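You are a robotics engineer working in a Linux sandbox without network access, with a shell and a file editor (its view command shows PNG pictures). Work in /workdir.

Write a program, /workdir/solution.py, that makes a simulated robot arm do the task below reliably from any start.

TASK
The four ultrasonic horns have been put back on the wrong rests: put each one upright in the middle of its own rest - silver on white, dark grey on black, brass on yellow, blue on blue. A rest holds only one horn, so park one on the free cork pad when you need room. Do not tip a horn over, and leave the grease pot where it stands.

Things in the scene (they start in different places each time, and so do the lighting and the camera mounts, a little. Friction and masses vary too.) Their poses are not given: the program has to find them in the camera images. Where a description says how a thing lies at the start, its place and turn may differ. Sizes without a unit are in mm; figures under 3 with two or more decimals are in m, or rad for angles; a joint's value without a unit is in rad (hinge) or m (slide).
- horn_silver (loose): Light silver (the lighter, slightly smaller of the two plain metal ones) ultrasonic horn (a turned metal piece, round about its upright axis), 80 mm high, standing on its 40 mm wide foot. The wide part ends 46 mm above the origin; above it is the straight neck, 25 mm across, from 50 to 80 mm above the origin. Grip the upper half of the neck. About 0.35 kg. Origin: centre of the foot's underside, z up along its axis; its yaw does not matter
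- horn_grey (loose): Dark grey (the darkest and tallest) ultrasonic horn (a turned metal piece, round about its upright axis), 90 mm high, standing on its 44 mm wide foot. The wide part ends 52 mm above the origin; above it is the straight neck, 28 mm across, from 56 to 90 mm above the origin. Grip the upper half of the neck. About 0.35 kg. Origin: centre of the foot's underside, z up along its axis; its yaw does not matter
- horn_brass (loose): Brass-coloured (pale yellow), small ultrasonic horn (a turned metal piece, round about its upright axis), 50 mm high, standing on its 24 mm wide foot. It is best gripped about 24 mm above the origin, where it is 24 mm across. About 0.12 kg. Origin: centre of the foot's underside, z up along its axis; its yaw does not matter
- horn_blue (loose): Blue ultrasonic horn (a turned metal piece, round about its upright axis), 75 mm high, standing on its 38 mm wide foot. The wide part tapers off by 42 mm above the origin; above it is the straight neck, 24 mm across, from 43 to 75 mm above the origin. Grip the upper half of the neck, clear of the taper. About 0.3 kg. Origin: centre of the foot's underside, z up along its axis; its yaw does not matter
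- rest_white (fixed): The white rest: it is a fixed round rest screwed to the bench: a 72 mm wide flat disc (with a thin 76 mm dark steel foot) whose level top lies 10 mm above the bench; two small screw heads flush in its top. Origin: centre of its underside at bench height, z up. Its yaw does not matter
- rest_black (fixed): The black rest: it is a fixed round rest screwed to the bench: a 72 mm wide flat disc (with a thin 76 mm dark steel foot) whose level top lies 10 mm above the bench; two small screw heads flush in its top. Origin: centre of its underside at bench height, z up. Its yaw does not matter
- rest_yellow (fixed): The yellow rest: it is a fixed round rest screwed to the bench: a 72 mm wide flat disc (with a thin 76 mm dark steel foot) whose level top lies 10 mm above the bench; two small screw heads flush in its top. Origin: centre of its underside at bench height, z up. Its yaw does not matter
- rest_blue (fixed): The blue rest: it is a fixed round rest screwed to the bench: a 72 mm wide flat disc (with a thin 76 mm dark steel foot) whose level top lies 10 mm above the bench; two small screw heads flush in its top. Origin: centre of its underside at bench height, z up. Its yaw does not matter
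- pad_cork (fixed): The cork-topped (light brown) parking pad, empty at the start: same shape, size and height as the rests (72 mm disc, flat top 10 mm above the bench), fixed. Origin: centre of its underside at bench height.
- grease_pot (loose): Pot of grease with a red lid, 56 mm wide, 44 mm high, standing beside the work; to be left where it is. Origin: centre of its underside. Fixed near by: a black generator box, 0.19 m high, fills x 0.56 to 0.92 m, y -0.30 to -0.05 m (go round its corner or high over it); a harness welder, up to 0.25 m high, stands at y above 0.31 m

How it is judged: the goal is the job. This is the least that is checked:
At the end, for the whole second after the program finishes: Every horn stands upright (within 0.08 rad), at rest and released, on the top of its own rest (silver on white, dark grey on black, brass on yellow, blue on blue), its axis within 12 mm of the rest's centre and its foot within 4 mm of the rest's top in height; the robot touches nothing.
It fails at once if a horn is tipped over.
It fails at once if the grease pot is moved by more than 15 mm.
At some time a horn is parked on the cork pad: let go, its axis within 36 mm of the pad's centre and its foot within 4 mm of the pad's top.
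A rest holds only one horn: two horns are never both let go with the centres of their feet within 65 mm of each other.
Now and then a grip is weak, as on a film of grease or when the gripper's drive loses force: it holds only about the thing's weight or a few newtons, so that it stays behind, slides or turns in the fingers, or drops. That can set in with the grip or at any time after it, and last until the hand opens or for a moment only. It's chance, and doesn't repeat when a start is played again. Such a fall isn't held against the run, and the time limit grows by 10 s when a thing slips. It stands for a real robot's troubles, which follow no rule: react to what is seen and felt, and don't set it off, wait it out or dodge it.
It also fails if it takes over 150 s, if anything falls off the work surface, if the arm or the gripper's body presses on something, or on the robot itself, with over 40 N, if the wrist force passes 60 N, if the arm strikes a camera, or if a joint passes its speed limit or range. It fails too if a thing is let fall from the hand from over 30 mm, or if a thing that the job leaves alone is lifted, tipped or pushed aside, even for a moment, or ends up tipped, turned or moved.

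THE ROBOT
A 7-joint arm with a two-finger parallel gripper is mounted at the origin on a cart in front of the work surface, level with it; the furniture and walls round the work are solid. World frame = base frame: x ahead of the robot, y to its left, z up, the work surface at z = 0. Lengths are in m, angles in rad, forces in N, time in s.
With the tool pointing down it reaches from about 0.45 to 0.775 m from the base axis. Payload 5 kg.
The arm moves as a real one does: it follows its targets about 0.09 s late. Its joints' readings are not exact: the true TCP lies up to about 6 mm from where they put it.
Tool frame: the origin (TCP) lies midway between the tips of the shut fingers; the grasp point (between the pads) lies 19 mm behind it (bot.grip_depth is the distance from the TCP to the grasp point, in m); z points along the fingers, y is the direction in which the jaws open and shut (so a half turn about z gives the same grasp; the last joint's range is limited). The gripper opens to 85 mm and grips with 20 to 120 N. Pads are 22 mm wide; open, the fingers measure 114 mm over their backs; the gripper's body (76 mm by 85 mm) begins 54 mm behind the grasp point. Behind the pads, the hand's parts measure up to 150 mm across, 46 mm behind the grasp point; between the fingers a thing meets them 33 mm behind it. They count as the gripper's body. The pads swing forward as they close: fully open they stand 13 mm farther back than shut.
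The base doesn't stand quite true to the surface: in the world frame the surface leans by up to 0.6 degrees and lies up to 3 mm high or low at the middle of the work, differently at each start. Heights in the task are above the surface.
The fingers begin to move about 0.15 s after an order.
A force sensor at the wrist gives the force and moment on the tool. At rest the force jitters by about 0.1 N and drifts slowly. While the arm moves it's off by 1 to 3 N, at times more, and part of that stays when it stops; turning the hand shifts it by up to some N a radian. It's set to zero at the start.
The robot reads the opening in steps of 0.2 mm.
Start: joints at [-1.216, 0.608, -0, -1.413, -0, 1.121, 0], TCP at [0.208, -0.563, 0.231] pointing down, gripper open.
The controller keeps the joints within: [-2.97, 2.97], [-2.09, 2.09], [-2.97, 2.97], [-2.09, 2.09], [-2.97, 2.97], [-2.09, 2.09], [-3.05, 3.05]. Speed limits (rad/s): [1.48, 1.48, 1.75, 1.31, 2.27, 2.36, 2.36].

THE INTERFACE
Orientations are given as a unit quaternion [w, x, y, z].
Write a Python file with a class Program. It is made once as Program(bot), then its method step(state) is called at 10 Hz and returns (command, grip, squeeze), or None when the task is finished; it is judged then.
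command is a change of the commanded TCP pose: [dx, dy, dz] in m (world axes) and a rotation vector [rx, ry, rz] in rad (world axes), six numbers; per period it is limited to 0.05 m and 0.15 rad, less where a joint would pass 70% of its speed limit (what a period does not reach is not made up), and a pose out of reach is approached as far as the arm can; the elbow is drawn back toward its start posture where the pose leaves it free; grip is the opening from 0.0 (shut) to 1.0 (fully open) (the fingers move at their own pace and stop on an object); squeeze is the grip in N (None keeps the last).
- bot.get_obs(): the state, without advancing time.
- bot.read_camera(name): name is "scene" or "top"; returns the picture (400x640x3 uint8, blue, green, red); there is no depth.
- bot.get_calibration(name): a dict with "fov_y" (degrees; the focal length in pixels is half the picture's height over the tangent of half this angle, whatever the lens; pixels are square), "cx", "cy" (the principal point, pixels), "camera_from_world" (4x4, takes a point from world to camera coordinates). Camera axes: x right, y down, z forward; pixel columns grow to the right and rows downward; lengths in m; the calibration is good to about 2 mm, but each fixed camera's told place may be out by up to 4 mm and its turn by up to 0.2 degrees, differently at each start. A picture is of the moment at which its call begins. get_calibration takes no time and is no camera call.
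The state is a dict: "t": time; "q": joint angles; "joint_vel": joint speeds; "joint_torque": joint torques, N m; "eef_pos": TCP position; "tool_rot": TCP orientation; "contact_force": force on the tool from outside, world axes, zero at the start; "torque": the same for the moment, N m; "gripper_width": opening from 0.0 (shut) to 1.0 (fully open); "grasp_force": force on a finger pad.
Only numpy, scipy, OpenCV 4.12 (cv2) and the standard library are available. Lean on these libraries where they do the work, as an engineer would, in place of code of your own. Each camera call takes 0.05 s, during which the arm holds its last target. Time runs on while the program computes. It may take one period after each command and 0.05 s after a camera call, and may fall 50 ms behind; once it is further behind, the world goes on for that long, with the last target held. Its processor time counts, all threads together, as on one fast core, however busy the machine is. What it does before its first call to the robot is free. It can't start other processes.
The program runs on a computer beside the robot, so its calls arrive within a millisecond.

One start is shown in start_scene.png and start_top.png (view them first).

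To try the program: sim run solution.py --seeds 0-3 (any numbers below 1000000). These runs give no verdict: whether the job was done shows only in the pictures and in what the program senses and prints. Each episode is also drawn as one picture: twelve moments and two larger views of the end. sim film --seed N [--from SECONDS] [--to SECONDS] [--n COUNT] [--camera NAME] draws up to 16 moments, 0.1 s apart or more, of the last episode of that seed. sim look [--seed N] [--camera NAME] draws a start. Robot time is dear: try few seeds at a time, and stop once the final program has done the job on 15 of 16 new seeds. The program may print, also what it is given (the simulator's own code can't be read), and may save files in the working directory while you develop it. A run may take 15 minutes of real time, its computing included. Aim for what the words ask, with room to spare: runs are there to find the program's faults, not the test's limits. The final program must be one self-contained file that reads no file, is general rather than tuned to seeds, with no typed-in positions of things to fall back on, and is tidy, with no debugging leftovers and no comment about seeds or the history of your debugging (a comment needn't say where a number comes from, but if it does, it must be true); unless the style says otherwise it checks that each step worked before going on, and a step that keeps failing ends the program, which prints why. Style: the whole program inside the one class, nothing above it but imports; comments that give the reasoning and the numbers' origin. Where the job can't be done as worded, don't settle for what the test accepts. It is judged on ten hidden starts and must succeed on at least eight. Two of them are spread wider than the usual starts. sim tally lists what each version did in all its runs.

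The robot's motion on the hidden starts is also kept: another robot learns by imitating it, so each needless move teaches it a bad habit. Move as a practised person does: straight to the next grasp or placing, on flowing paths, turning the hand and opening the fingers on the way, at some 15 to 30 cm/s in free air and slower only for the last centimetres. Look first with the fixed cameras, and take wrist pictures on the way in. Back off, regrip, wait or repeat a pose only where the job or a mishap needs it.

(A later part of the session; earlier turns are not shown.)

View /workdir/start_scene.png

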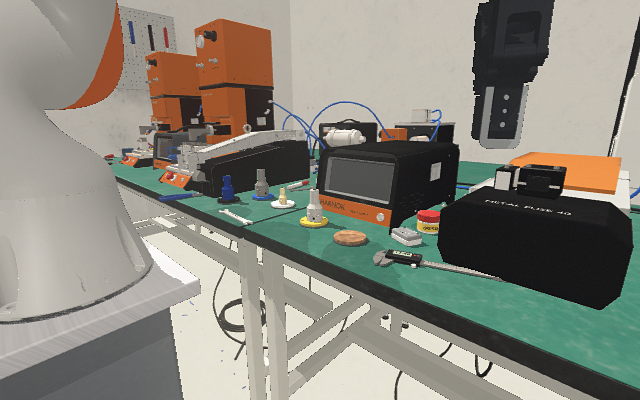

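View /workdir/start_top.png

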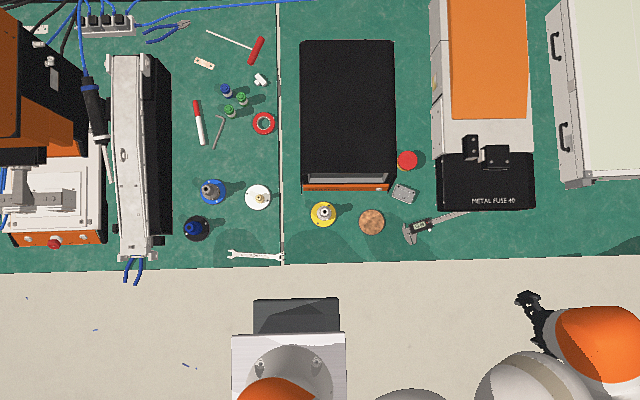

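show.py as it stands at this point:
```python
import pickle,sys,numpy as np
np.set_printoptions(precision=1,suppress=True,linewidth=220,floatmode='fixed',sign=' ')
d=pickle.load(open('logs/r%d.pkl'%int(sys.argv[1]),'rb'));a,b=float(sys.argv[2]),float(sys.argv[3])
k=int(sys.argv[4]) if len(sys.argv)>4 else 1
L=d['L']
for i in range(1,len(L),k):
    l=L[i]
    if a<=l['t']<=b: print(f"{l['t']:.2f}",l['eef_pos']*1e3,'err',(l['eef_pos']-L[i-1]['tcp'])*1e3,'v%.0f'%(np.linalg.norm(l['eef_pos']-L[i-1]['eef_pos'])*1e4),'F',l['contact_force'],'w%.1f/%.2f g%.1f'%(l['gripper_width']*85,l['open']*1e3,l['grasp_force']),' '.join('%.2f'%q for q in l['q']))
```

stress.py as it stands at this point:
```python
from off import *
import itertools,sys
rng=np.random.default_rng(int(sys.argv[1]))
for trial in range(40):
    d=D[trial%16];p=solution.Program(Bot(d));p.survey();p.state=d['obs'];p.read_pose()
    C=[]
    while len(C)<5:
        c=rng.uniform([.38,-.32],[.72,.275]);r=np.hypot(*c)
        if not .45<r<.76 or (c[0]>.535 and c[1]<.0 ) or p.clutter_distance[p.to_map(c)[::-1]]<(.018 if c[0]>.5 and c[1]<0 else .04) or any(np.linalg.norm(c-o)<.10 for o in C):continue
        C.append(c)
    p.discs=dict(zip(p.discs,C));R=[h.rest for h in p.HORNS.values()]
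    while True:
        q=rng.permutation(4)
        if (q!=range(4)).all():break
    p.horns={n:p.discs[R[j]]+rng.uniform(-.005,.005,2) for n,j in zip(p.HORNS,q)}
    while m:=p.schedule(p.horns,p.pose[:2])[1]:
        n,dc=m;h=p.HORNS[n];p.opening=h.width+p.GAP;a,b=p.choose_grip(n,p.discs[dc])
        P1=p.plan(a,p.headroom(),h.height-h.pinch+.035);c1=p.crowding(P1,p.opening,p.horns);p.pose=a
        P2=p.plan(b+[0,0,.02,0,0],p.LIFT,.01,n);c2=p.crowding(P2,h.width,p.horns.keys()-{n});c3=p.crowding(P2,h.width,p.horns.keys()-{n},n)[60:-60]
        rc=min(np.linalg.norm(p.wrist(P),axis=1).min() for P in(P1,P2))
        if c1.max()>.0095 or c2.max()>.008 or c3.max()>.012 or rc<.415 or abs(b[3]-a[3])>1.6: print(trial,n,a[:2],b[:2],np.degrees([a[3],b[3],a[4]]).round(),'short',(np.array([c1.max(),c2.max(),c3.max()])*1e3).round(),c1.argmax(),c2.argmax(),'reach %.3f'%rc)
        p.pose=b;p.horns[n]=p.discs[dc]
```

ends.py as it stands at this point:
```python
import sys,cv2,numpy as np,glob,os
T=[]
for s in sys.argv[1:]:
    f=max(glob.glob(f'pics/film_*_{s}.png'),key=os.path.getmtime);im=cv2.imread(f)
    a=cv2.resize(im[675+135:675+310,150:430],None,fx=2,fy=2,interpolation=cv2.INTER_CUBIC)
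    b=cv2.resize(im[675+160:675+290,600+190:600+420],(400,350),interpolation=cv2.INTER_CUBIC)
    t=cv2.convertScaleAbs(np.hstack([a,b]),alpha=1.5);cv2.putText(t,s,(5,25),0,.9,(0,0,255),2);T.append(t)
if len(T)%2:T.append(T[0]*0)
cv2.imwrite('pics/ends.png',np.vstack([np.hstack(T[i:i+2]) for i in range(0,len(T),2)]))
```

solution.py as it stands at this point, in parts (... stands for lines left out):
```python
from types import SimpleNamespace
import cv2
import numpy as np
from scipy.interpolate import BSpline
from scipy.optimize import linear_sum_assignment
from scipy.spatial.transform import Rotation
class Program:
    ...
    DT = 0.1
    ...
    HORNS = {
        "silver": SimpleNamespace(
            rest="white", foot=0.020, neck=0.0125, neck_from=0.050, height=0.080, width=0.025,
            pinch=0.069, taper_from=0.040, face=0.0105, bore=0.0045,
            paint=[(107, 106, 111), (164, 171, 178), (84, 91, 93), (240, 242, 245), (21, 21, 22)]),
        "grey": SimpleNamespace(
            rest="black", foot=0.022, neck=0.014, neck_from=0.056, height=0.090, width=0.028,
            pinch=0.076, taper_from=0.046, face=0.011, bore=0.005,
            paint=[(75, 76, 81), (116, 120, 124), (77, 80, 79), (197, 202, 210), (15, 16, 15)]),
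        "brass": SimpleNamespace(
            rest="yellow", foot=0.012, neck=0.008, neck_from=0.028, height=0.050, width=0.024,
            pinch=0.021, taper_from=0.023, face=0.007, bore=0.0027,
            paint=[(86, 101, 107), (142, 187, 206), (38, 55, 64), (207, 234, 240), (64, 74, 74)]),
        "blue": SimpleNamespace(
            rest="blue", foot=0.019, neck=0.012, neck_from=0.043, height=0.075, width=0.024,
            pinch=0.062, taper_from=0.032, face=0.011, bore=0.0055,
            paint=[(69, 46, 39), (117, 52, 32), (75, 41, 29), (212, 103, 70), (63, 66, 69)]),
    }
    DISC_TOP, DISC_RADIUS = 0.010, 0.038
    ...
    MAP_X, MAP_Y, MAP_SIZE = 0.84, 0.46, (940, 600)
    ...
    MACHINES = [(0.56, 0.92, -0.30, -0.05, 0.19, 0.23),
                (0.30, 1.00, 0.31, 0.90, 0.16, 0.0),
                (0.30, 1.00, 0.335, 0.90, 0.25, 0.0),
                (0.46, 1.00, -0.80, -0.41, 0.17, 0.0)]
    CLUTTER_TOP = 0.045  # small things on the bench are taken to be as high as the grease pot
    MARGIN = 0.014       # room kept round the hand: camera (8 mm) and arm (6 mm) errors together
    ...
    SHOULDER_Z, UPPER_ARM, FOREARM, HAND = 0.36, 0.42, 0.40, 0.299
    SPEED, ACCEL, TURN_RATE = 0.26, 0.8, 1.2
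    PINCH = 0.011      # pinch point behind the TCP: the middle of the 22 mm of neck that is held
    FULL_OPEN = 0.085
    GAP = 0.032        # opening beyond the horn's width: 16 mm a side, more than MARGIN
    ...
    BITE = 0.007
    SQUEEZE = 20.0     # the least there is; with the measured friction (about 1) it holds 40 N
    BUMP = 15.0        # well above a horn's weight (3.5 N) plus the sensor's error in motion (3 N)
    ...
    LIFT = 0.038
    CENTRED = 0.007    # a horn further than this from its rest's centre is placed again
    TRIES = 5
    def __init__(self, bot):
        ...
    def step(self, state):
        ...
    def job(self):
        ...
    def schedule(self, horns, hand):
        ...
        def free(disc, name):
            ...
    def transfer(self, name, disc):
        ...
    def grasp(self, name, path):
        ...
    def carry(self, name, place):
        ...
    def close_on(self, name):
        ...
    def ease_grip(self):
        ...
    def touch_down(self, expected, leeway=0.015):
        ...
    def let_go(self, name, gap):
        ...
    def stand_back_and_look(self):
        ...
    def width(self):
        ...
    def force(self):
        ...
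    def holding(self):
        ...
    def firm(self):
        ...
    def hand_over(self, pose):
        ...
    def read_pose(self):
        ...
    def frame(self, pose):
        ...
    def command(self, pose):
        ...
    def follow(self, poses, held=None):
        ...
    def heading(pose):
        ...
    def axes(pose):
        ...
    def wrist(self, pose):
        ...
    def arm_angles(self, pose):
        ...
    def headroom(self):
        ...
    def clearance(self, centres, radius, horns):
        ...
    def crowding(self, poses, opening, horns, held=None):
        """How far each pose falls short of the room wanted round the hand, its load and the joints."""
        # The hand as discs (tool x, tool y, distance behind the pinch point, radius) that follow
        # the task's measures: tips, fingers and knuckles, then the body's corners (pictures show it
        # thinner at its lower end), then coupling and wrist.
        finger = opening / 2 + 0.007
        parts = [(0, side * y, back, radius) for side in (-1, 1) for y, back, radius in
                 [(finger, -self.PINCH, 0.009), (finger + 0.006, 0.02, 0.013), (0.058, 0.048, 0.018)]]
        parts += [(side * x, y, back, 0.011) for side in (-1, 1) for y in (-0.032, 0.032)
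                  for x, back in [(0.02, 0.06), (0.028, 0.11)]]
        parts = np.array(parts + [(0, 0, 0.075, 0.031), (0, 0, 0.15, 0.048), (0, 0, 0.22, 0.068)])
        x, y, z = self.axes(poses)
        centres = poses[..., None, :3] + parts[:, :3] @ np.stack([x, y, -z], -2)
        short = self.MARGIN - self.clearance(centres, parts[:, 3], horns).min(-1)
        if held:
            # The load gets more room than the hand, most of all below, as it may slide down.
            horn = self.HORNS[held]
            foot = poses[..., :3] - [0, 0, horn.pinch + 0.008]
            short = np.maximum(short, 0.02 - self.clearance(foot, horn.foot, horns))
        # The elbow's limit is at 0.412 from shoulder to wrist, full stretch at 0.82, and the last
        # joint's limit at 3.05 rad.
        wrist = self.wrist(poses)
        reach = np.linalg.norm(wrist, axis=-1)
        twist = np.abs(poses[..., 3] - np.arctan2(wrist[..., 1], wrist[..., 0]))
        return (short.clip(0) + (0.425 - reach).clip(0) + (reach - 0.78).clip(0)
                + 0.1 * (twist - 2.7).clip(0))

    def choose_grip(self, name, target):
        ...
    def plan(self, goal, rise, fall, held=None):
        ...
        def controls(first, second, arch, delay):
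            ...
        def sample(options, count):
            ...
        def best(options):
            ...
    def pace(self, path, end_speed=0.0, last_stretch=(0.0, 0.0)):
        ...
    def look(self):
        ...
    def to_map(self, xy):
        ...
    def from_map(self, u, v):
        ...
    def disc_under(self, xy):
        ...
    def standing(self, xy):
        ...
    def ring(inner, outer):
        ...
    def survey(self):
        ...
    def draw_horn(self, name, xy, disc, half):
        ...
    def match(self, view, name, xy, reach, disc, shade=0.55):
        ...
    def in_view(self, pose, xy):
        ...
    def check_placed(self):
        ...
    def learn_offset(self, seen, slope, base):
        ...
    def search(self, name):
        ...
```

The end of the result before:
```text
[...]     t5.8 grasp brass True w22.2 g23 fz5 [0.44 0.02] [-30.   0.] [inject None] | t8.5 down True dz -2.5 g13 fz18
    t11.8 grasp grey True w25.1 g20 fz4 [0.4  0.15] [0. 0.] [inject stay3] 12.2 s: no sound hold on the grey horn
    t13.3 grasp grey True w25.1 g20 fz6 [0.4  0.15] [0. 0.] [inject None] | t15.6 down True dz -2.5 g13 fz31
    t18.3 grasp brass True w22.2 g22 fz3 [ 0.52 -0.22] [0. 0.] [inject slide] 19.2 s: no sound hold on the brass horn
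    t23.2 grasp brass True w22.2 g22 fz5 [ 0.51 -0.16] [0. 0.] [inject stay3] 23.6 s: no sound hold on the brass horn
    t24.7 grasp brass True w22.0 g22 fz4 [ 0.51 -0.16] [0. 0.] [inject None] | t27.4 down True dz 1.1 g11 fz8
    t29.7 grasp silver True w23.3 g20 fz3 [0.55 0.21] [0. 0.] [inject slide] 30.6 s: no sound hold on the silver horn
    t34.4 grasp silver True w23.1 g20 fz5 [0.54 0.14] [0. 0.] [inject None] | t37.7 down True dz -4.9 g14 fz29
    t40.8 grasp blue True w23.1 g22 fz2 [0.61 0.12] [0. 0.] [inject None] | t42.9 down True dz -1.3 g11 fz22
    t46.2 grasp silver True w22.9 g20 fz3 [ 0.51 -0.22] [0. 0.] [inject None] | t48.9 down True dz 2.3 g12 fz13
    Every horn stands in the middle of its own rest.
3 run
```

```bash
cd /workdir; python3 show.py 63759 17.7 18.7 | cut -c1-100; python3 show.py 63759 21.2 22.2 | cut -c1-100; python3 - <<'E'
import pickle,cv2,numpy as np
T=[]
for f in (81325,63759):
    d=pickle.load(open(f'/workdir/logs/r{f}.pkl','rb'));im=d['P'][-1][2].copy();print(d['ev'][-2:],d['discs'])
    T.append(im[130:450,180:700])
cv2.imwrite('/workdir/pics/a.png',cv2.resize(np.vstack(T),None,fx=2.2,fy=2.2))
E
```

View /workdir/pics/a.png

```text
17.74 [ 591.4  106.8   26.6] err [-0.2 -0.0 -8.0] v56 F [-1.1  0.1 -2.1] w22.4/17.00 g21.5 0.18 0.90
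17.84 [ 591.2  106.9   37.9] err [  0.5  -0.2 -10.5] v113 F [ 0.2  0.5 -1.6] w22.4/17.00 g21.5 0.18 
17.94 [ 589.6  107.4   49.2] err [ 2.9 -0.9 -5.7] v115 F [ 0.5  0.4  0.4] w22.4/17.00 g21.5 0.18 0.8
18.04 [ 583.7  109.2   55.0] err [ 8.1 -2.4 -2.3] v85 F [ 1.1 -0.1 -0.3] w22.4/17.00 g21.5 0.18 0.84
18.14 [ 570.8  113.1   57.2] err [13.6 -4.0 -0.7] v136 F [ 0.0 -0.5 -0.6] w22.4/17.00 g21.5 0.20 0.8
18.24 [ 551.3  119.0   57.8] err [17.7 -5.2 -0.1] v203 F [-0.3 -0.9 -0.8] w23.9/17.00 g0.0 0.21 0.79
18.34 [ 535.5  123.8   57.8] err [ 1.9 -0.4 -0.1] v166 F [-3.0  1.1  0.5] w18.2/17.00 g0.0 0.23 0.77
18.44 [ 533.8  124.2   57.9] err [ 0.1  0.1  0.0] v18 F [-0.3  0.1  0.2] w16.9/56.00 g0.0 0.23 0.76 
18.54 [ 533.6  124.2   57.8] err [-0.0  0.0 -0.1] v2 F [ 0.1  0.0  0.2] w16.9/56.00 g0.0 0.23 0.76 -
18.64 [ 533.6  124.1   57.8] err [-0.0 -0.0 -0.1] v0 F [-0.3 -0.2  0.5] w22.9/56.00 g0.0 0.23 0.76 -
21.28 [ 504.3  152.2   95.4] err [-12.4   8.8  10.0] v240 F [ 0.1  1.4  0.6] w55.9/56.00 g0.0 0.30 0
21.38 [ 518.7  142.2   82.7] err [-8.4  5.8  9.5] v216 F [ 0.2 -0.2 -0.3] w55.9/56.00 g0.0 0.27 0.70
21.48 [ 527.5  136.0   70.0] err [-3.7  2.5 10.1] v167 F [ 0.5 -0.5  0.2] w55.9/56.00 g0.0 0.26 0.74
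21.58 [ 531.4  133.5   55.1] err [-0.9  0.7 13.7] v156 F [-0.1  0.3  0.6] w55.9/56.00 g0.0 0.25 0.77
21.68 [ 532.2  132.8   38.8] err [-0.2  0.1 10.3] v163 F [ 0.1  0.6 -0.8] w55.9/56.00 g0.0 0.25 0.80
21.78 [ 532.2  132.7   27.1] err [-0.2 -0.0  6.3] v117 F [ 0.2  0.7 -0.6] w55.9/56.00 g0.0 0.25 0.82
[(2, 'brass', array([ 0.495, -0.154]), 0.5516257980170401), (3, 'silver', array([0.592, 0.031]), 0.2853581742294058)] {'blue': array([0.634, 0.081]), 'yellow': array([ 0.496, -0.153]), 'white': array([0.446, 0.183]), 'cork': array([ 0.492, -0.007]), 'black': array([0.55 , 0.174])}
[(2, 'grey', array([ 0.474, -0.141]), 0.7898445140178475), (3, 'brass', array([0.536, 0.134]), 0.7163935973759457)] {'blue': array([ 0.484, -0.001]), 'yellow': array([0.475, 0.144]), 'white': array([0.647, 0.212]), 'cork': array([0.591, 0.106]), 'black': array([ 0.47 , -0.142])}
```

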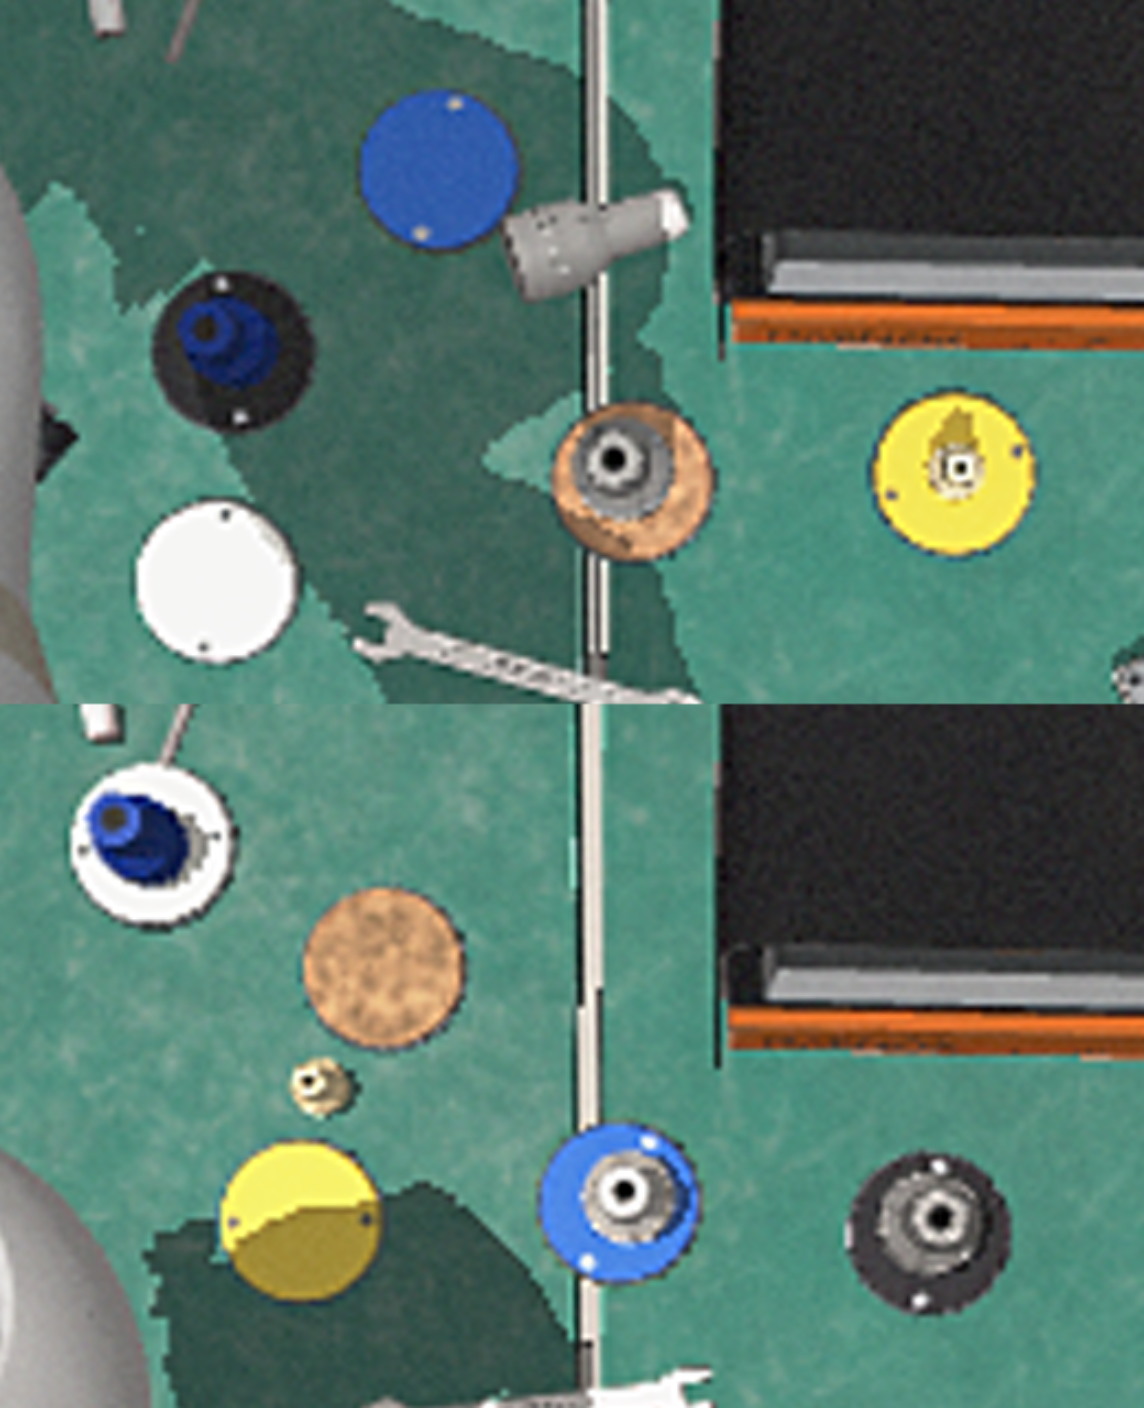

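```bash
cd /workdir; python3 - <<'E'
s=open('solution.py').read()
def rep(a,b):
    global s
    assert s.count(a)==1,a
    s=s.replace(a,b)
rep('''        if held:
            # The load gets''','''        # Fingertips reaching for a horn that fell on the bench can be as low as the discs' tops.
        tips = centres[..., parts[:, 2] < 0, :]
        for centre in self.discs.values():
            aside = np.linalg.norm(tips[..., :2] + self.offset - centre, axis=-1) - self.DISC_RADIUS - 0.009
            short = np.maximum(short, self.MARGIN - np.maximum(aside, tips[..., 2] - self.DISC_TOP).min(-1))
        if held:
            # The load gets''')
open('solution.py','w').write(s)
E
cat solution.py devtail.py t3.py > dev.py; sim run dev.py --seeds 0 | grep -v "drawn\|see "; for i in 1 2 3; do OMP_NUM_THREADS=1 python3 stress.py $i > st$i.txt & done; wait; cat st?.txt; sed -n 8,98p solution.py; python3 -m pyflakes solution.py 2>&1 | head -3; awk 'length>110' solution.py
```

```text
seed 0: ran (47.23 s, 0.98 s of it while the program computed)
  peaks (forces smoothed over 0.04 s; joint_speed as a share of its limit): {'wrist_N': 26.42, 'joint_speed': 0.58}
  printed:
    logs/r63759.pkl
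    t3.5 grasp brass True w22.2 g22 fz4 [ 0.46 -0.15] [-70.   0.] [inject stay2] 3.9 s: no sound hold on the brass horn
    | t4.1 down True dz 14.3 g21 fz12
    t5.2 grasp brass True w22.2 g23 fz4 [ 0.46 -0.15] [-70.   0.] [inject None] | t8.0 down True dz 1.1 g11 fz8
    t10.3 grasp grey True w25.1 g20 fz4 [0.47 0.14] [-70.   0.] [inject stay3] 10.7 s: no sound hold on the grey horn
    t11.8 grasp grey True w25.3 g20 fz6 [0.47 0.14] [-70.   0.] [inject None] | t14.6 down True dz -2.5 g12 fz12
    t17.5 grasp brass True w22.4 g22 fz2 [0.59 0.11] [-70.   0.] [inject slide] 18.4 s: no sound hold on the brass horn
    t22.4 grasp brass True w22.4 g23 fz3 [0.53 0.13] [-20.   0.] [inject stay3] 22.8 s: no sound hold on the brass horn
    t23.9 grasp brass True w22.4 g22 fz4 [0.53 0.13] [-20.   0.] [inject None] | t25.8 down True dz -1.3 g12 fz12
    t28.1 grasp silver True w22.4 g19 fz5 [ 0.48 -0.01] [-20.   0.] [inject slide] 29.0 s: no sound hold on the silver horn
    t32.9 grasp silver True w22.6 g20 fz3 [0.54 0.05] [-20.   0.] [inject None] | t34.8 down True dz -1.3 g14 fz27
    t37.0 grasp blue True w23.3 g22 fz1 [0.64 0.21] [-20.   0.] [inject None] | t39.9 down True dz -3.7 g11 fz18
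    t42.2 grasp silver True w22.6 g20 fz3 [0.59 0.11] [-20.   0.] [inject None] | t44.2 down True dz -0.1 g12 fz15
    Every horn stands in the middle of its own rest.
1 run
15 brass [0.619 0.267] [0.594 0.01 ] [-60.  50. -20.] short [6. 3. 0.] 0 0 reach 0.483
22 brass [ 0.528 -0.042] [0.453 0.27 ] [-40.  70.  20.] short [6. 3. 0.] 0 0 reach 0.442
8 silver [ 0.533 -0.197] [0.471 0.176] [-20. -20.   0.] short [6. 8. 8.] 0 111 reach 0.417
16 brass [0.66  0.002] [0.551 0.27 ] [-60.  70.  20.] short [5. 3. 0.] 0 0 reach 0.540


class Program:
    """Puts each ultrasonic horn on its own rest, parking one on the cork pad to make room.

    The top camera finds the discs and the horns. Each horn is gripped from above, carried low
    on a smooth path and set down by touch. The fingers check every grip; the camera checks every
    placing as soon as the arm is out of its way.

    A pose is (x, y, z, yaw, tilt) of the pinch point in the arm's own coordinates. The tilt is
    about the jaws' axis, so the pads stay flat on an upright horn. Lengths are in m.
    """

    DT = 0.1

    # Radii (foot, neck), heights and gripped widths are the task's, except for the brass horn's
    # neck, which is estimated from pictures. `pinch` is the height of the pinch point above the
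    # foot: it leaves the fingertips 8 to 10 mm above the taper (brass: above the rest), as room
    # for the height errors of bench and arm. The rest describes the look from above and was
    # fitted to top-camera pictures: `paint` is the BGR colour of the wide part's side, the taper,
    # the neck's side, the top face and the bore in that face.
    HORNS = {
        "silver": SimpleNamespace(
            rest="white", foot=0.020, neck=0.0125, neck_from=0.050, height=0.080, width=0.025,
            pinch=0.069, taper_from=0.040, face=0.0105, bore=0.0045,
            paint=[(107, 106, 111), (164, 171, 178), (84, 91, 93), (240, 242, 245), (21, 21, 22)]),
        "grey": SimpleNamespace(
            rest="black", foot=0.022, neck=0.014, neck_from=0.056, height=0.090, width=0.028,
            pinch=0.076, taper_from=0.046, face=0.011, bore=0.005,
            paint=[(75, 76, 81), (116, 120, 124), (77, 80, 79), (197, 202, 210), (15, 16, 15)]),
        "brass": SimpleNamespace(
            rest="yellow", foot=0.012, neck=0.008, neck_from=0.028, height=0.050, width=0.024,
            pinch=0.021, taper_from=0.023, face=0.007, bore=0.0027,
            paint=[(86, 101, 107), (142, 187, 206), (38, 55, 64), (207, 234, 240), (64, 74, 74)]),
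        "blue": SimpleNamespace(
            rest="blue", foot=0.019, neck=0.012, neck_from=0.043, height=0.075, width=0.024,
            pinch=0.062, taper_from=0.032, face=0.011, bore=0.0055,
            paint=[(69, 46, 39), (117, 52, 32), (75, 41, 29), (212, 103, 70), (63, 66, 69)]),
    }
    DISC_TOP, DISC_RADIUS = 0.010, 0.038

    # Top pictures are rectified to a map of the discs' top plane at 1 mm a pixel. This is its far
    # left corner and its size; it covers the part of the bench that the arm reaches.
    MAP_X, MAP_Y, MAP_SIZE = 0.84, 0.46, (940, 600)

    # Fixed machines as x0, x1, y0, y1, top, and how far the front leans back per unit of height.
    # The generator's box and the welder's bounds are the task's. The lean (13 degrees) was felt
    # with the hand. Pictures show that the welder's upper part stands further back, and give the
    # machine right of the generator.
    MACHINES = [(0.56, 0.92, -0.30, -0.05, 0.19, 0.23),
                (0.30, 1.00, 0.31, 0.90, 0.16, 0.0),
                (0.30, 1.00, 0.335, 0.90, 0.25, 0.0),
                (0.46, 1.00, -0.80, -0.41, 0.17, 0.0)]
    CLUTTER_TOP = 0.045  # small things on the bench are taken to be as high as the grease pot
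    MARGIN = 0.014       # room kept round the hand: camera (8 mm) and arm (6 mm) errors together

    # KUKA iiwa link lengths; HAND (wrist centre to TCP) makes them agree with the start pose.
    SHOULDER_Z, UPPER_ARM, FOREARM, HAND = 0.36, 0.42, 0.40, 0.299
    SPEED, ACCEL, TURN_RATE = 0.26, 0.8, 1.2

    PINCH = 0.011      # pinch point behind the TCP: the middle of the 22 mm of neck that is held
    FULL_OPEN = 0.085
    GAP = 0.032        # opening beyond the horn's width: 16 mm a side, more than MARGIN
    # The fingers are sent only this far past the horn's width. That gives the full squeeze, but if
    # the horn slides out they do not shut on its top, from where they would drag it over.
    BITE = 0.007
    SQUEEZE = 20.0     # the least there is; with the measured friction (about 1) it holds 40 N
    BUMP = 15.0        # well above a horn's weight (3.5 N) plus the sensor's error in motion (3 N)

    # The lift is longer than the length of neck held, so that a horn that stays behind is out
    # of the fingers before they move sideways, and is not dragged over.
    LIFT = 0.038
    CENTRED = 0.007    # a horn further than this from its rest's centre is placed again
    TRIES = 5

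    def __init__(self, bot):
        self.bot = bot
        cal = bot.get_calibration("top")
        focal = 200 / np.tan(np.radians(cal["fov_y"]) / 2)  # the picture is 400 pixels high
        lens = np.array([[focal, 0, cal["cx"]], [0, focal, cal["cy"]], [0, 0, 1]])
        camera_from_world = np.array(cal["camera_from_world"])
        world_from_map = np.array([[0, -1e-3, self.MAP_X], [-1e-3, 0, self.MAP_Y],
                                   [0, 0, self.DISC_TOP], [0, 0, 1]])
        self.picture_from_map = lens @ camera_from_world[:3] @ world_from_map
        self.eye = np.linalg.inv(camera_from_world)[:3, 3]

        self.discs, self.disc_paint, self.horns = {}, {}, {}
        self.unchecked = {}  # horns not seen since they were let go, with their placing's model
        # Where the camera would see the hand, less where the arm says it is; and its covariance.
        self.offset, self.offset_spread = np.zeros(2), 0.004 ** 2 * np.eye(2)
        self.pose = np.zeros(5)
```

```bash
cd /workdir; python3 - <<'E'
s=open('solution.py').read()
def rep(a,b):
    global s
    assert s.count(a)==1,a
    s=s.replace(a,b)
rep('''as low as the discs' tops.
        tips = centres[..., parts[:, 2] < 0, :]
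''','''as low as the discs' tops.
        # Above a disc 9 mm is room enough, as the usual grip on the brass horn leaves only 10.
        tips = centres[..., parts[:, 2] < 0, :]
        above = tips[..., 2] - self.DISC_TOP + self.MARGIN - 0.009
''')
rep("np.maximum(aside, tips[..., 2] - self.DISC_TOP).min(-1)","np.maximum(aside, above).min(-1)")
rep("# the least there is; with the measured friction (about 1) it holds 40 N","# the least there is, and it still holds over ten times a horn's weight")
rep("# room kept round the hand: camera (8 mm) and arm (6 mm) errors together","# room kept round the hand: about the camera's and the arm's worst errors together")
rep("    SPEED, ACCEL, TURN_RATE = 0.26, 0.8, 1.2\n","    # Within the 15 to 30 cm/s asked for, up to speed in a third of a second, and turning below the\n    # 1.5 rad/s that a command allows.\n    SPEED, ACCEL, TURN_RATE = 0.26, 0.8, 1.2\n")
open('solution.py','w').write(s)
E
sim run solution.py --seeds 300-307 | grep -v "drawn\|printed:"; python3 ends.py $(seq 300 307)
```

View /workdir/pics/ends.png

```text
seed 300: ran (32.39 s, 0.39 s of it while the program computed)
  peaks (forces smoothed over 0.04 s; joint_speed as a share of its limit): {'wrist_N': 29.52, 'joint_speed': 0.56}
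    9.6 s: no sound hold on the grey horn
    Every horn stands in the middle of its own rest.
seed 301: ran (33.89 s, 0.49 s of it while the program computed)
  peaks (forces smoothed over 0.04 s; joint_speed as a share of its limit): {'wrist_N': 32.77, 'joint_speed': 0.57}
    4.5 s: no sound hold on the grey horn
    6.4 s: no sound hold on the grey horn
    Every horn stands in the middle of its own rest.
seed 302: ran (28.17 s, 0.37 s of it while the program computed)
  peaks (forces smoothed over 0.04 s; joint_speed as a share of its limit): {'wrist_N': 27.39, 'joint_speed': 0.58}
    Every horn stands in the middle of its own rest.
seed 303: ran (29.47 s, 0.38 s of it while the program computed)
  peaks (forces smoothed over 0.04 s; joint_speed as a share of its limit): {'wrist_N': 34.61, 'joint_speed': 0.56}
    Every horn stands in the middle of its own rest.
seed 304: ran (28.82 s, 0.42 s of it while the program computed)
  peaks (forces smoothed over 0.04 s; joint_speed as a share of its limit): {'wrist_N': 30.84, 'joint_speed': 0.55}
    Every horn stands in the middle of its own rest.
seed 305: ran (27.29 s, 0.44 s of it while the program computed)
  peaks (forces smoothed over 0.04 s; joint_speed as a share of its limit): {'wrist_N': 33.03, 'joint_speed': 0.57}
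    Every horn stands in the middle of its own rest.
seed 306: ran (28.7 s, 0.4 s of it while the program computed)
  peaks (forces smoothed over 0.04 s; joint_speed as a share of its limit): {'wrist_N': 30.76, 'joint_speed': 0.56}
    Every horn stands in the middle of its own rest.
seed 307: ran (41.95 s, 0.4 s of it while the program computed)
  peaks (forces smoothed over 0.04 s; joint_speed as a share of its limit): {'wrist_N': 30.28, 'joint_speed': 0.56}
    19.4 s: no sound hold on the grey horn
    33.4 s: no sound hold on the grey horn
    Every horn stands in the middle of its own rest.
8 run
```

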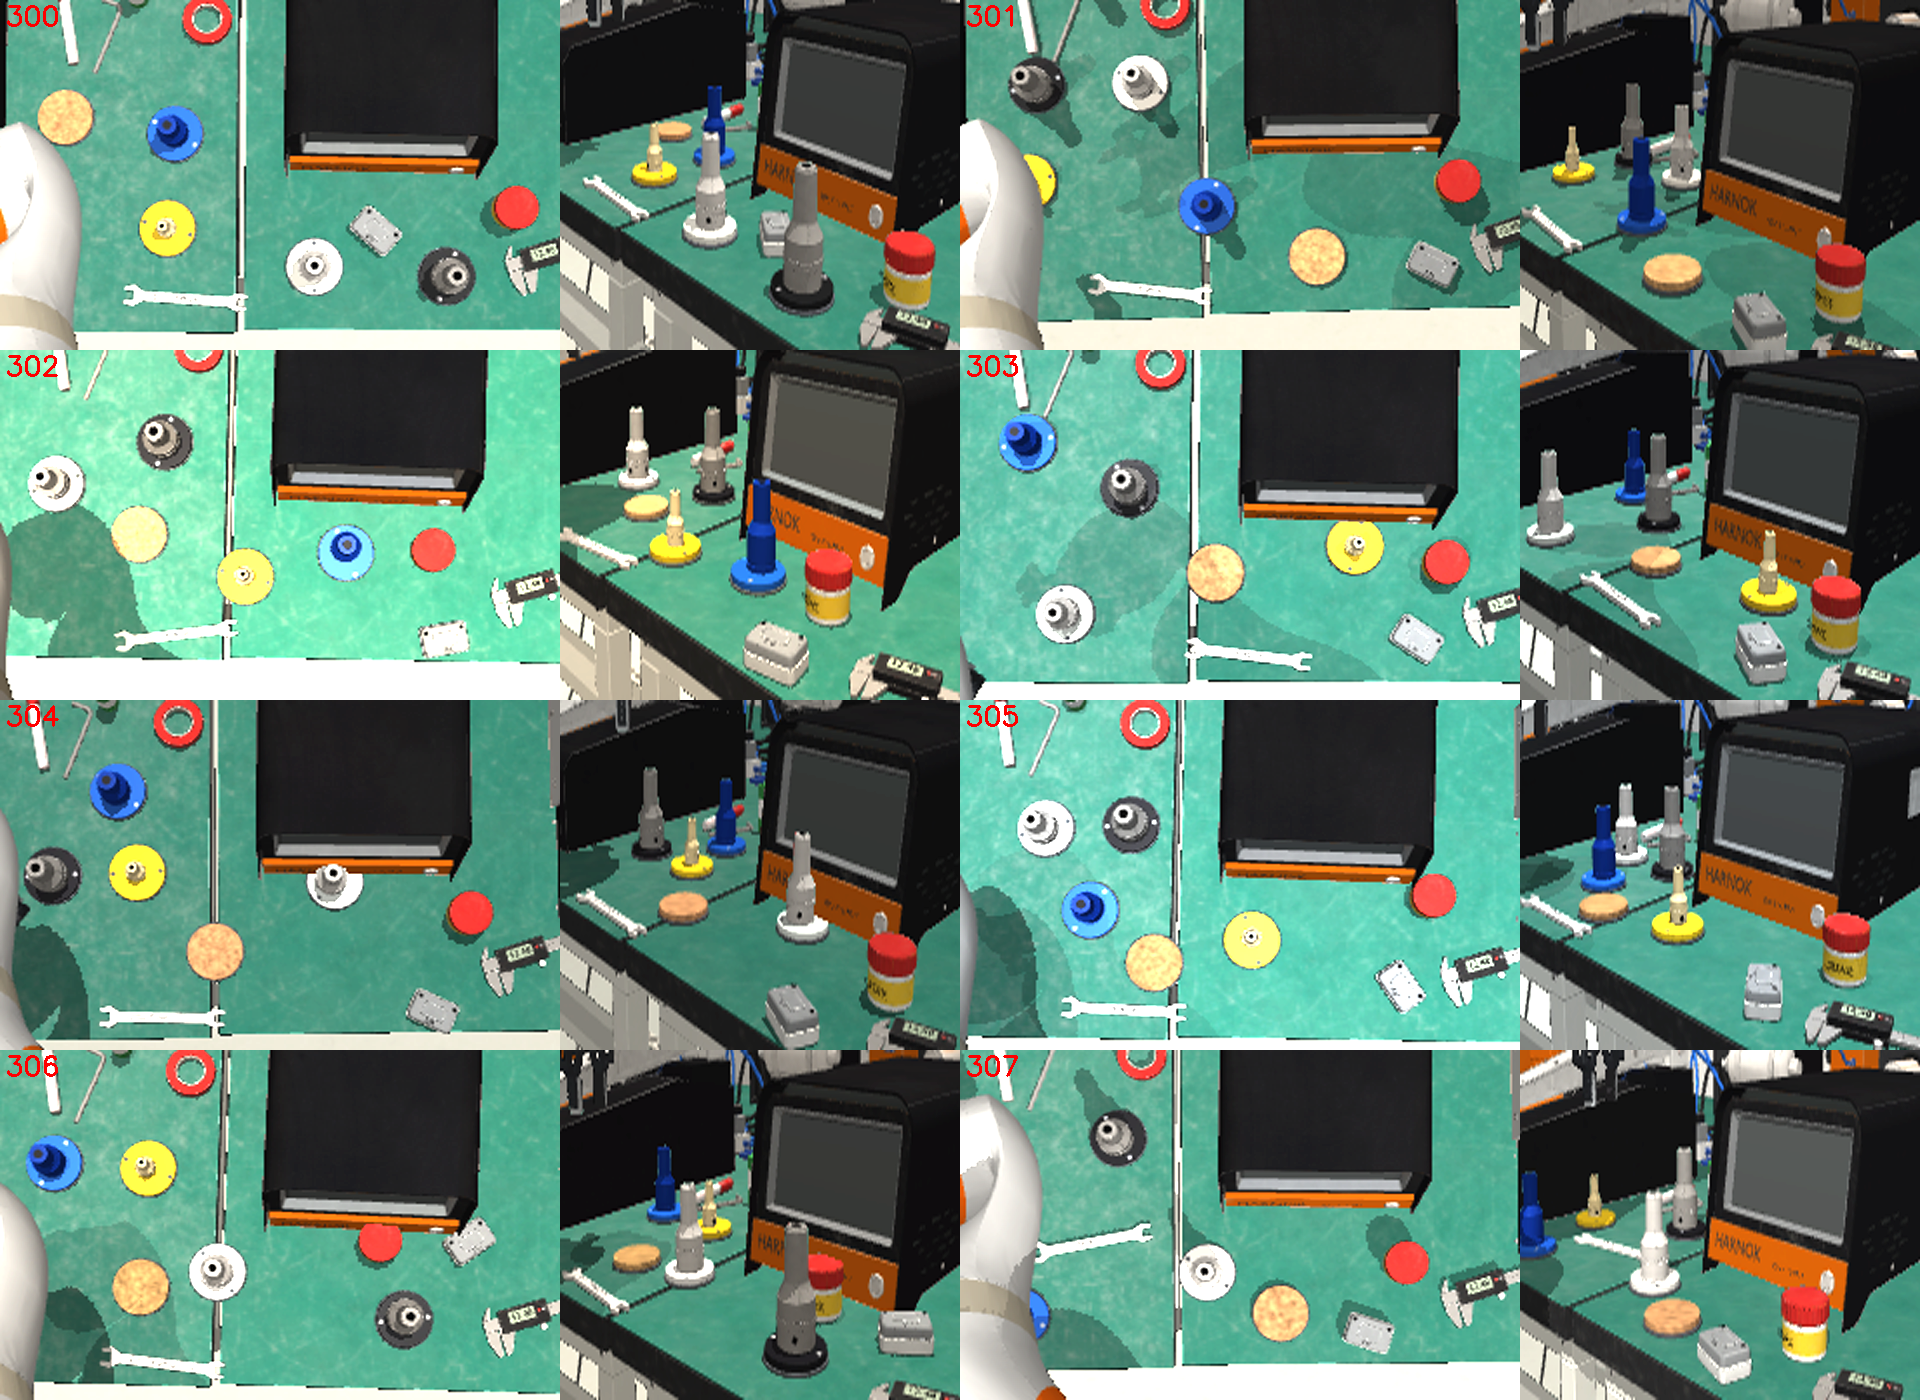

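```bash
cd /workdir; cat solution.py devtail.py > dev.py; sim run dev.py --seeds 301,307 | grep -v "drawn\|see "; sim run solution.py --seeds 308-315 | grep -v "drawn\|printed:"; python3 ends.py $(seq 308 315); sim tally | tail -4
```

View /workdir/pics/ends.png

```text
seed 301: ran (30.17 s, 0.38 s of it while the program computed)
  peaks (forces smoothed over 0.04 s; joint_speed as a share of its limit): {'wrist_N': 30.89, 'joint_speed': 0.58}
  printed:
    logs/r53681.pkl
    t3.9 grasp grey True w24.9 g20 fz7 [0.48 0.  ] [-70.   0.] | t6.1 down True dz -1.3 g13 fz30
    t9.0 grasp blue True w23.1 g20 fz4 [0.64 0.09] [-70.   0.] | t11.3 down True dz -1.3 g12 fz27
    t13.8 grasp silver True w22.0 g20 fz3 [0.52 0.24] [-70.   0.] | t16.1 down True dz -1.3 g11 fz2
    t18.4 grasp brass True w22.0 g21 fz3 [0.65 0.22] [-70.   0.] | t20.5 down True dz -1.3 g12 fz26
    t23.7 grasp grey True w24.9 g20 fz7 [ 0.41 -0.14] [-70.   0.] | t27.1 down True dz -1.3 g11 fz12
    Every horn stands in the middle of its own rest.
seed 307: ran (36.27 s, 0.42 s of it while the program computed)
  peaks (forces smoothed over 0.04 s; joint_speed as a share of its limit): {'wrist_N': 30.26, 'joint_speed': 0.57}
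  printed:
    logs/r84869.pkl
    t3.9 grasp blue True w23.3 g21 fz3 [ 0.47 -0.02] [-70.   0.] | t5.9 down True dz -1.3 g10 fz6
    t8.8 grasp silver True w22.4 g20 fz5 [0.41 0.22] [-70.   0.] | t11.5 down True dz -3.7 g13 fz27
    t13.6 grasp blue True w23.1 g22 fz1 [ 0.41 -0.11] [-70.   0.] | t16.5 down True dz 1.1 g11 fz22
    t18.9 grasp grey True w25.1 g21 fz4 [0.56 0.25] [-70.   0.] | t22.2 down True dz -0.1 g13 fz15
    t25.2 grasp brass True w22.2 g23 fz3 [0.64 0.1 ] [-70.  -5.] | t27.4 down True dz -0.1 g13 fz21
    t30.6 grasp grey True w24.9 g21 fz7 [ 0.41 -0.12] [-70.   0.] | t33.4 down True dz -0.1 g13 fz20
    Every horn stands in the middle of its own rest.
2 run
seed 308: ran (37.76 s, 0.41 s of it while the program computed)
  peaks (forces smoothed over 0.04 s; joint_speed as a share of its limit): {'wrist_N': 31.53, 'joint_speed': 0.57}
    30.9 s: no sound hold on the silver horn
    Every horn stands in the middle of its own rest.
seed 309: ran (37.18 s, 0.42 s of it while the program computed)
  peaks (forces smoothed over 0.04 s; joint_speed as a share of its limit): {'wrist_N': 29.72, 'joint_speed': 0.57}
    4.6 s: no sound hold on the blue horn
    Every horn stands in the middle of its own rest.
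seed 310: ran (31.28 s, 0.38 s of it while the program computed)
  peaks (forces smoothed over 0.04 s; joint_speed as a share of its limit): {'wrist_N': 28.33, 'joint_speed': 0.53}
    Every horn stands in the middle of its own rest.
seed 311: ran (40.52 s, 0.47 s of it while the program computed)
  peaks (forces smoothed over 0.04 s; joint_speed as a share of its limit): {'wrist_N': 34.68, 'joint_speed': 0.57}
    4.5 s: no sound hold on the silver horn
    11.9 s: no sound hold on the blue horn
    Every horn stands in the middle of its own rest.
seed 312: ran (28.27 s, 0.42 s of it while the program computed)
  peaks (forces smoothed over 0.04 s; joint_speed as a share of its limit): {'wrist_N': 29.12, 'joint_speed': 0.57}
    Every horn stands in the middle of its own rest.
seed 313: ran (32.87 s, 0.42 s of it while the program computed)
  peaks (forces smoothed over 0.04 s; joint_speed as a share of its limit): {'wrist_N': 25.71, 'joint_speed': 0.58}
    Every horn stands in the middle of its own rest.
seed 314: ran (29.76 s, 0.46 s of it while the program computed)
  peaks (forces smoothed over 0.04 s; joint_speed as a share of its limit): {'wrist_N': 31.58, 'joint_speed': 0.55}
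    Every horn stands in the middle of its own rest.
seed 315: ran (34.31 s, 0.46 s of it while the program computed)
  peaks (forces smoothed over 0.04 s; joint_speed as a share of its limit): {'wrist_N': 33.96, 'joint_speed': 0.58}
    Every horn stands in the middle of its own rest.
8 run
version 14, dev.py: 3 runs, on seeds 0,5,204; peak wrist force 61 N, highest fall 34 mm, largest shift of a thing to be left alone 0 mm
version 15, dev.py: 1 runs, on seeds 0; peak wrist force 26 N, highest fall 28 mm, largest shift of a thing to be left alone 0 mm
version 16, solution.py as it stands: 16 runs, on seeds 300-315; peak wrist force 35 N, highest fall 6 mm, largest shift of a thing to be left alone 0 mm
version 17, dev.py: 2 runs, on seeds 301,307; peak wrist force 31 N, highest fall 0 mm, largest shift of a thing to be left alone 0 mm
```

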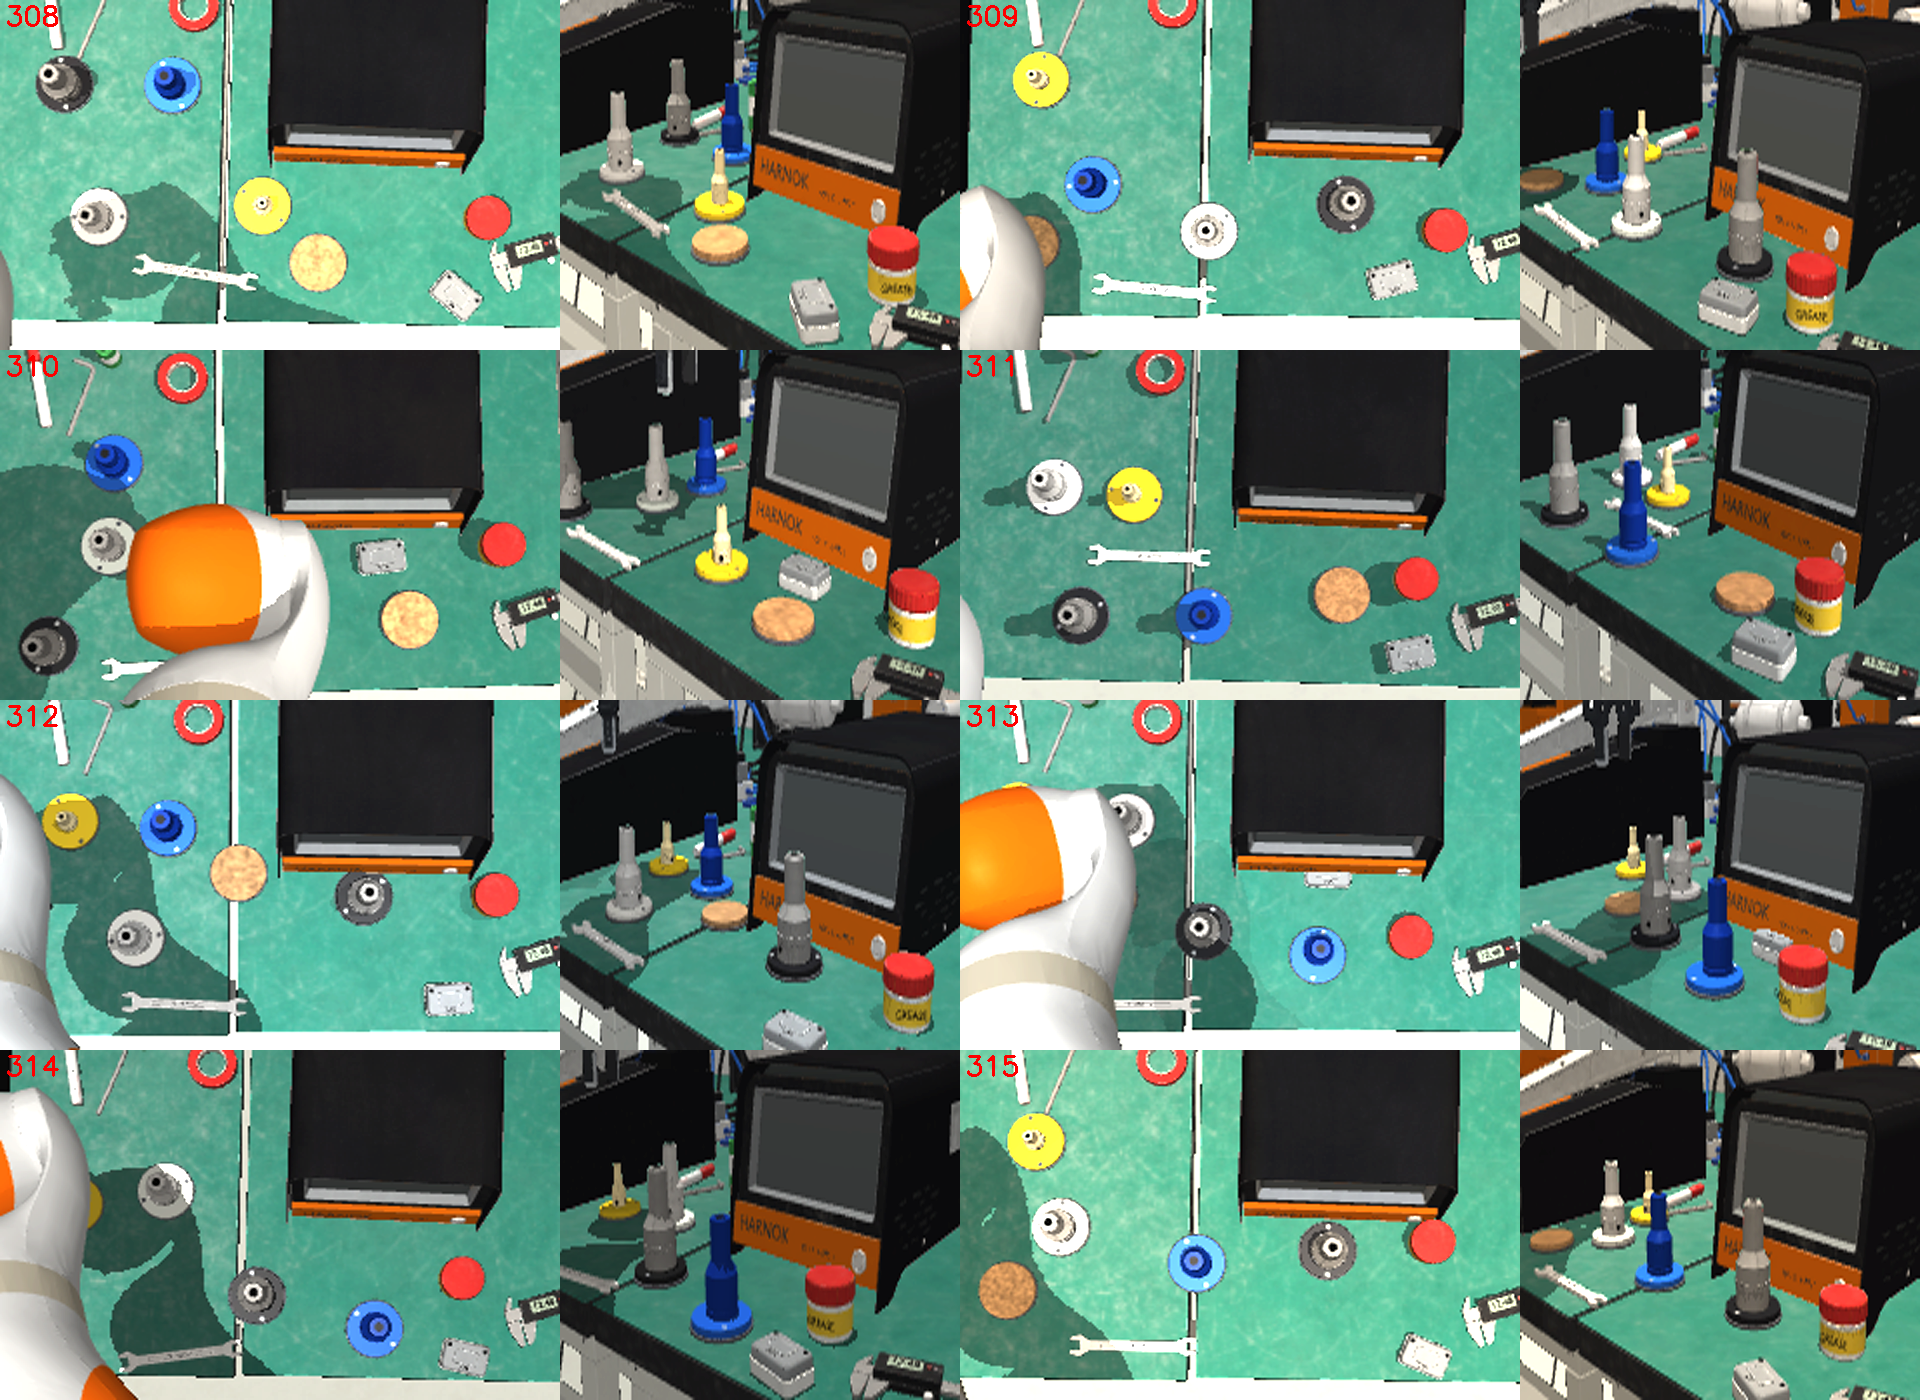

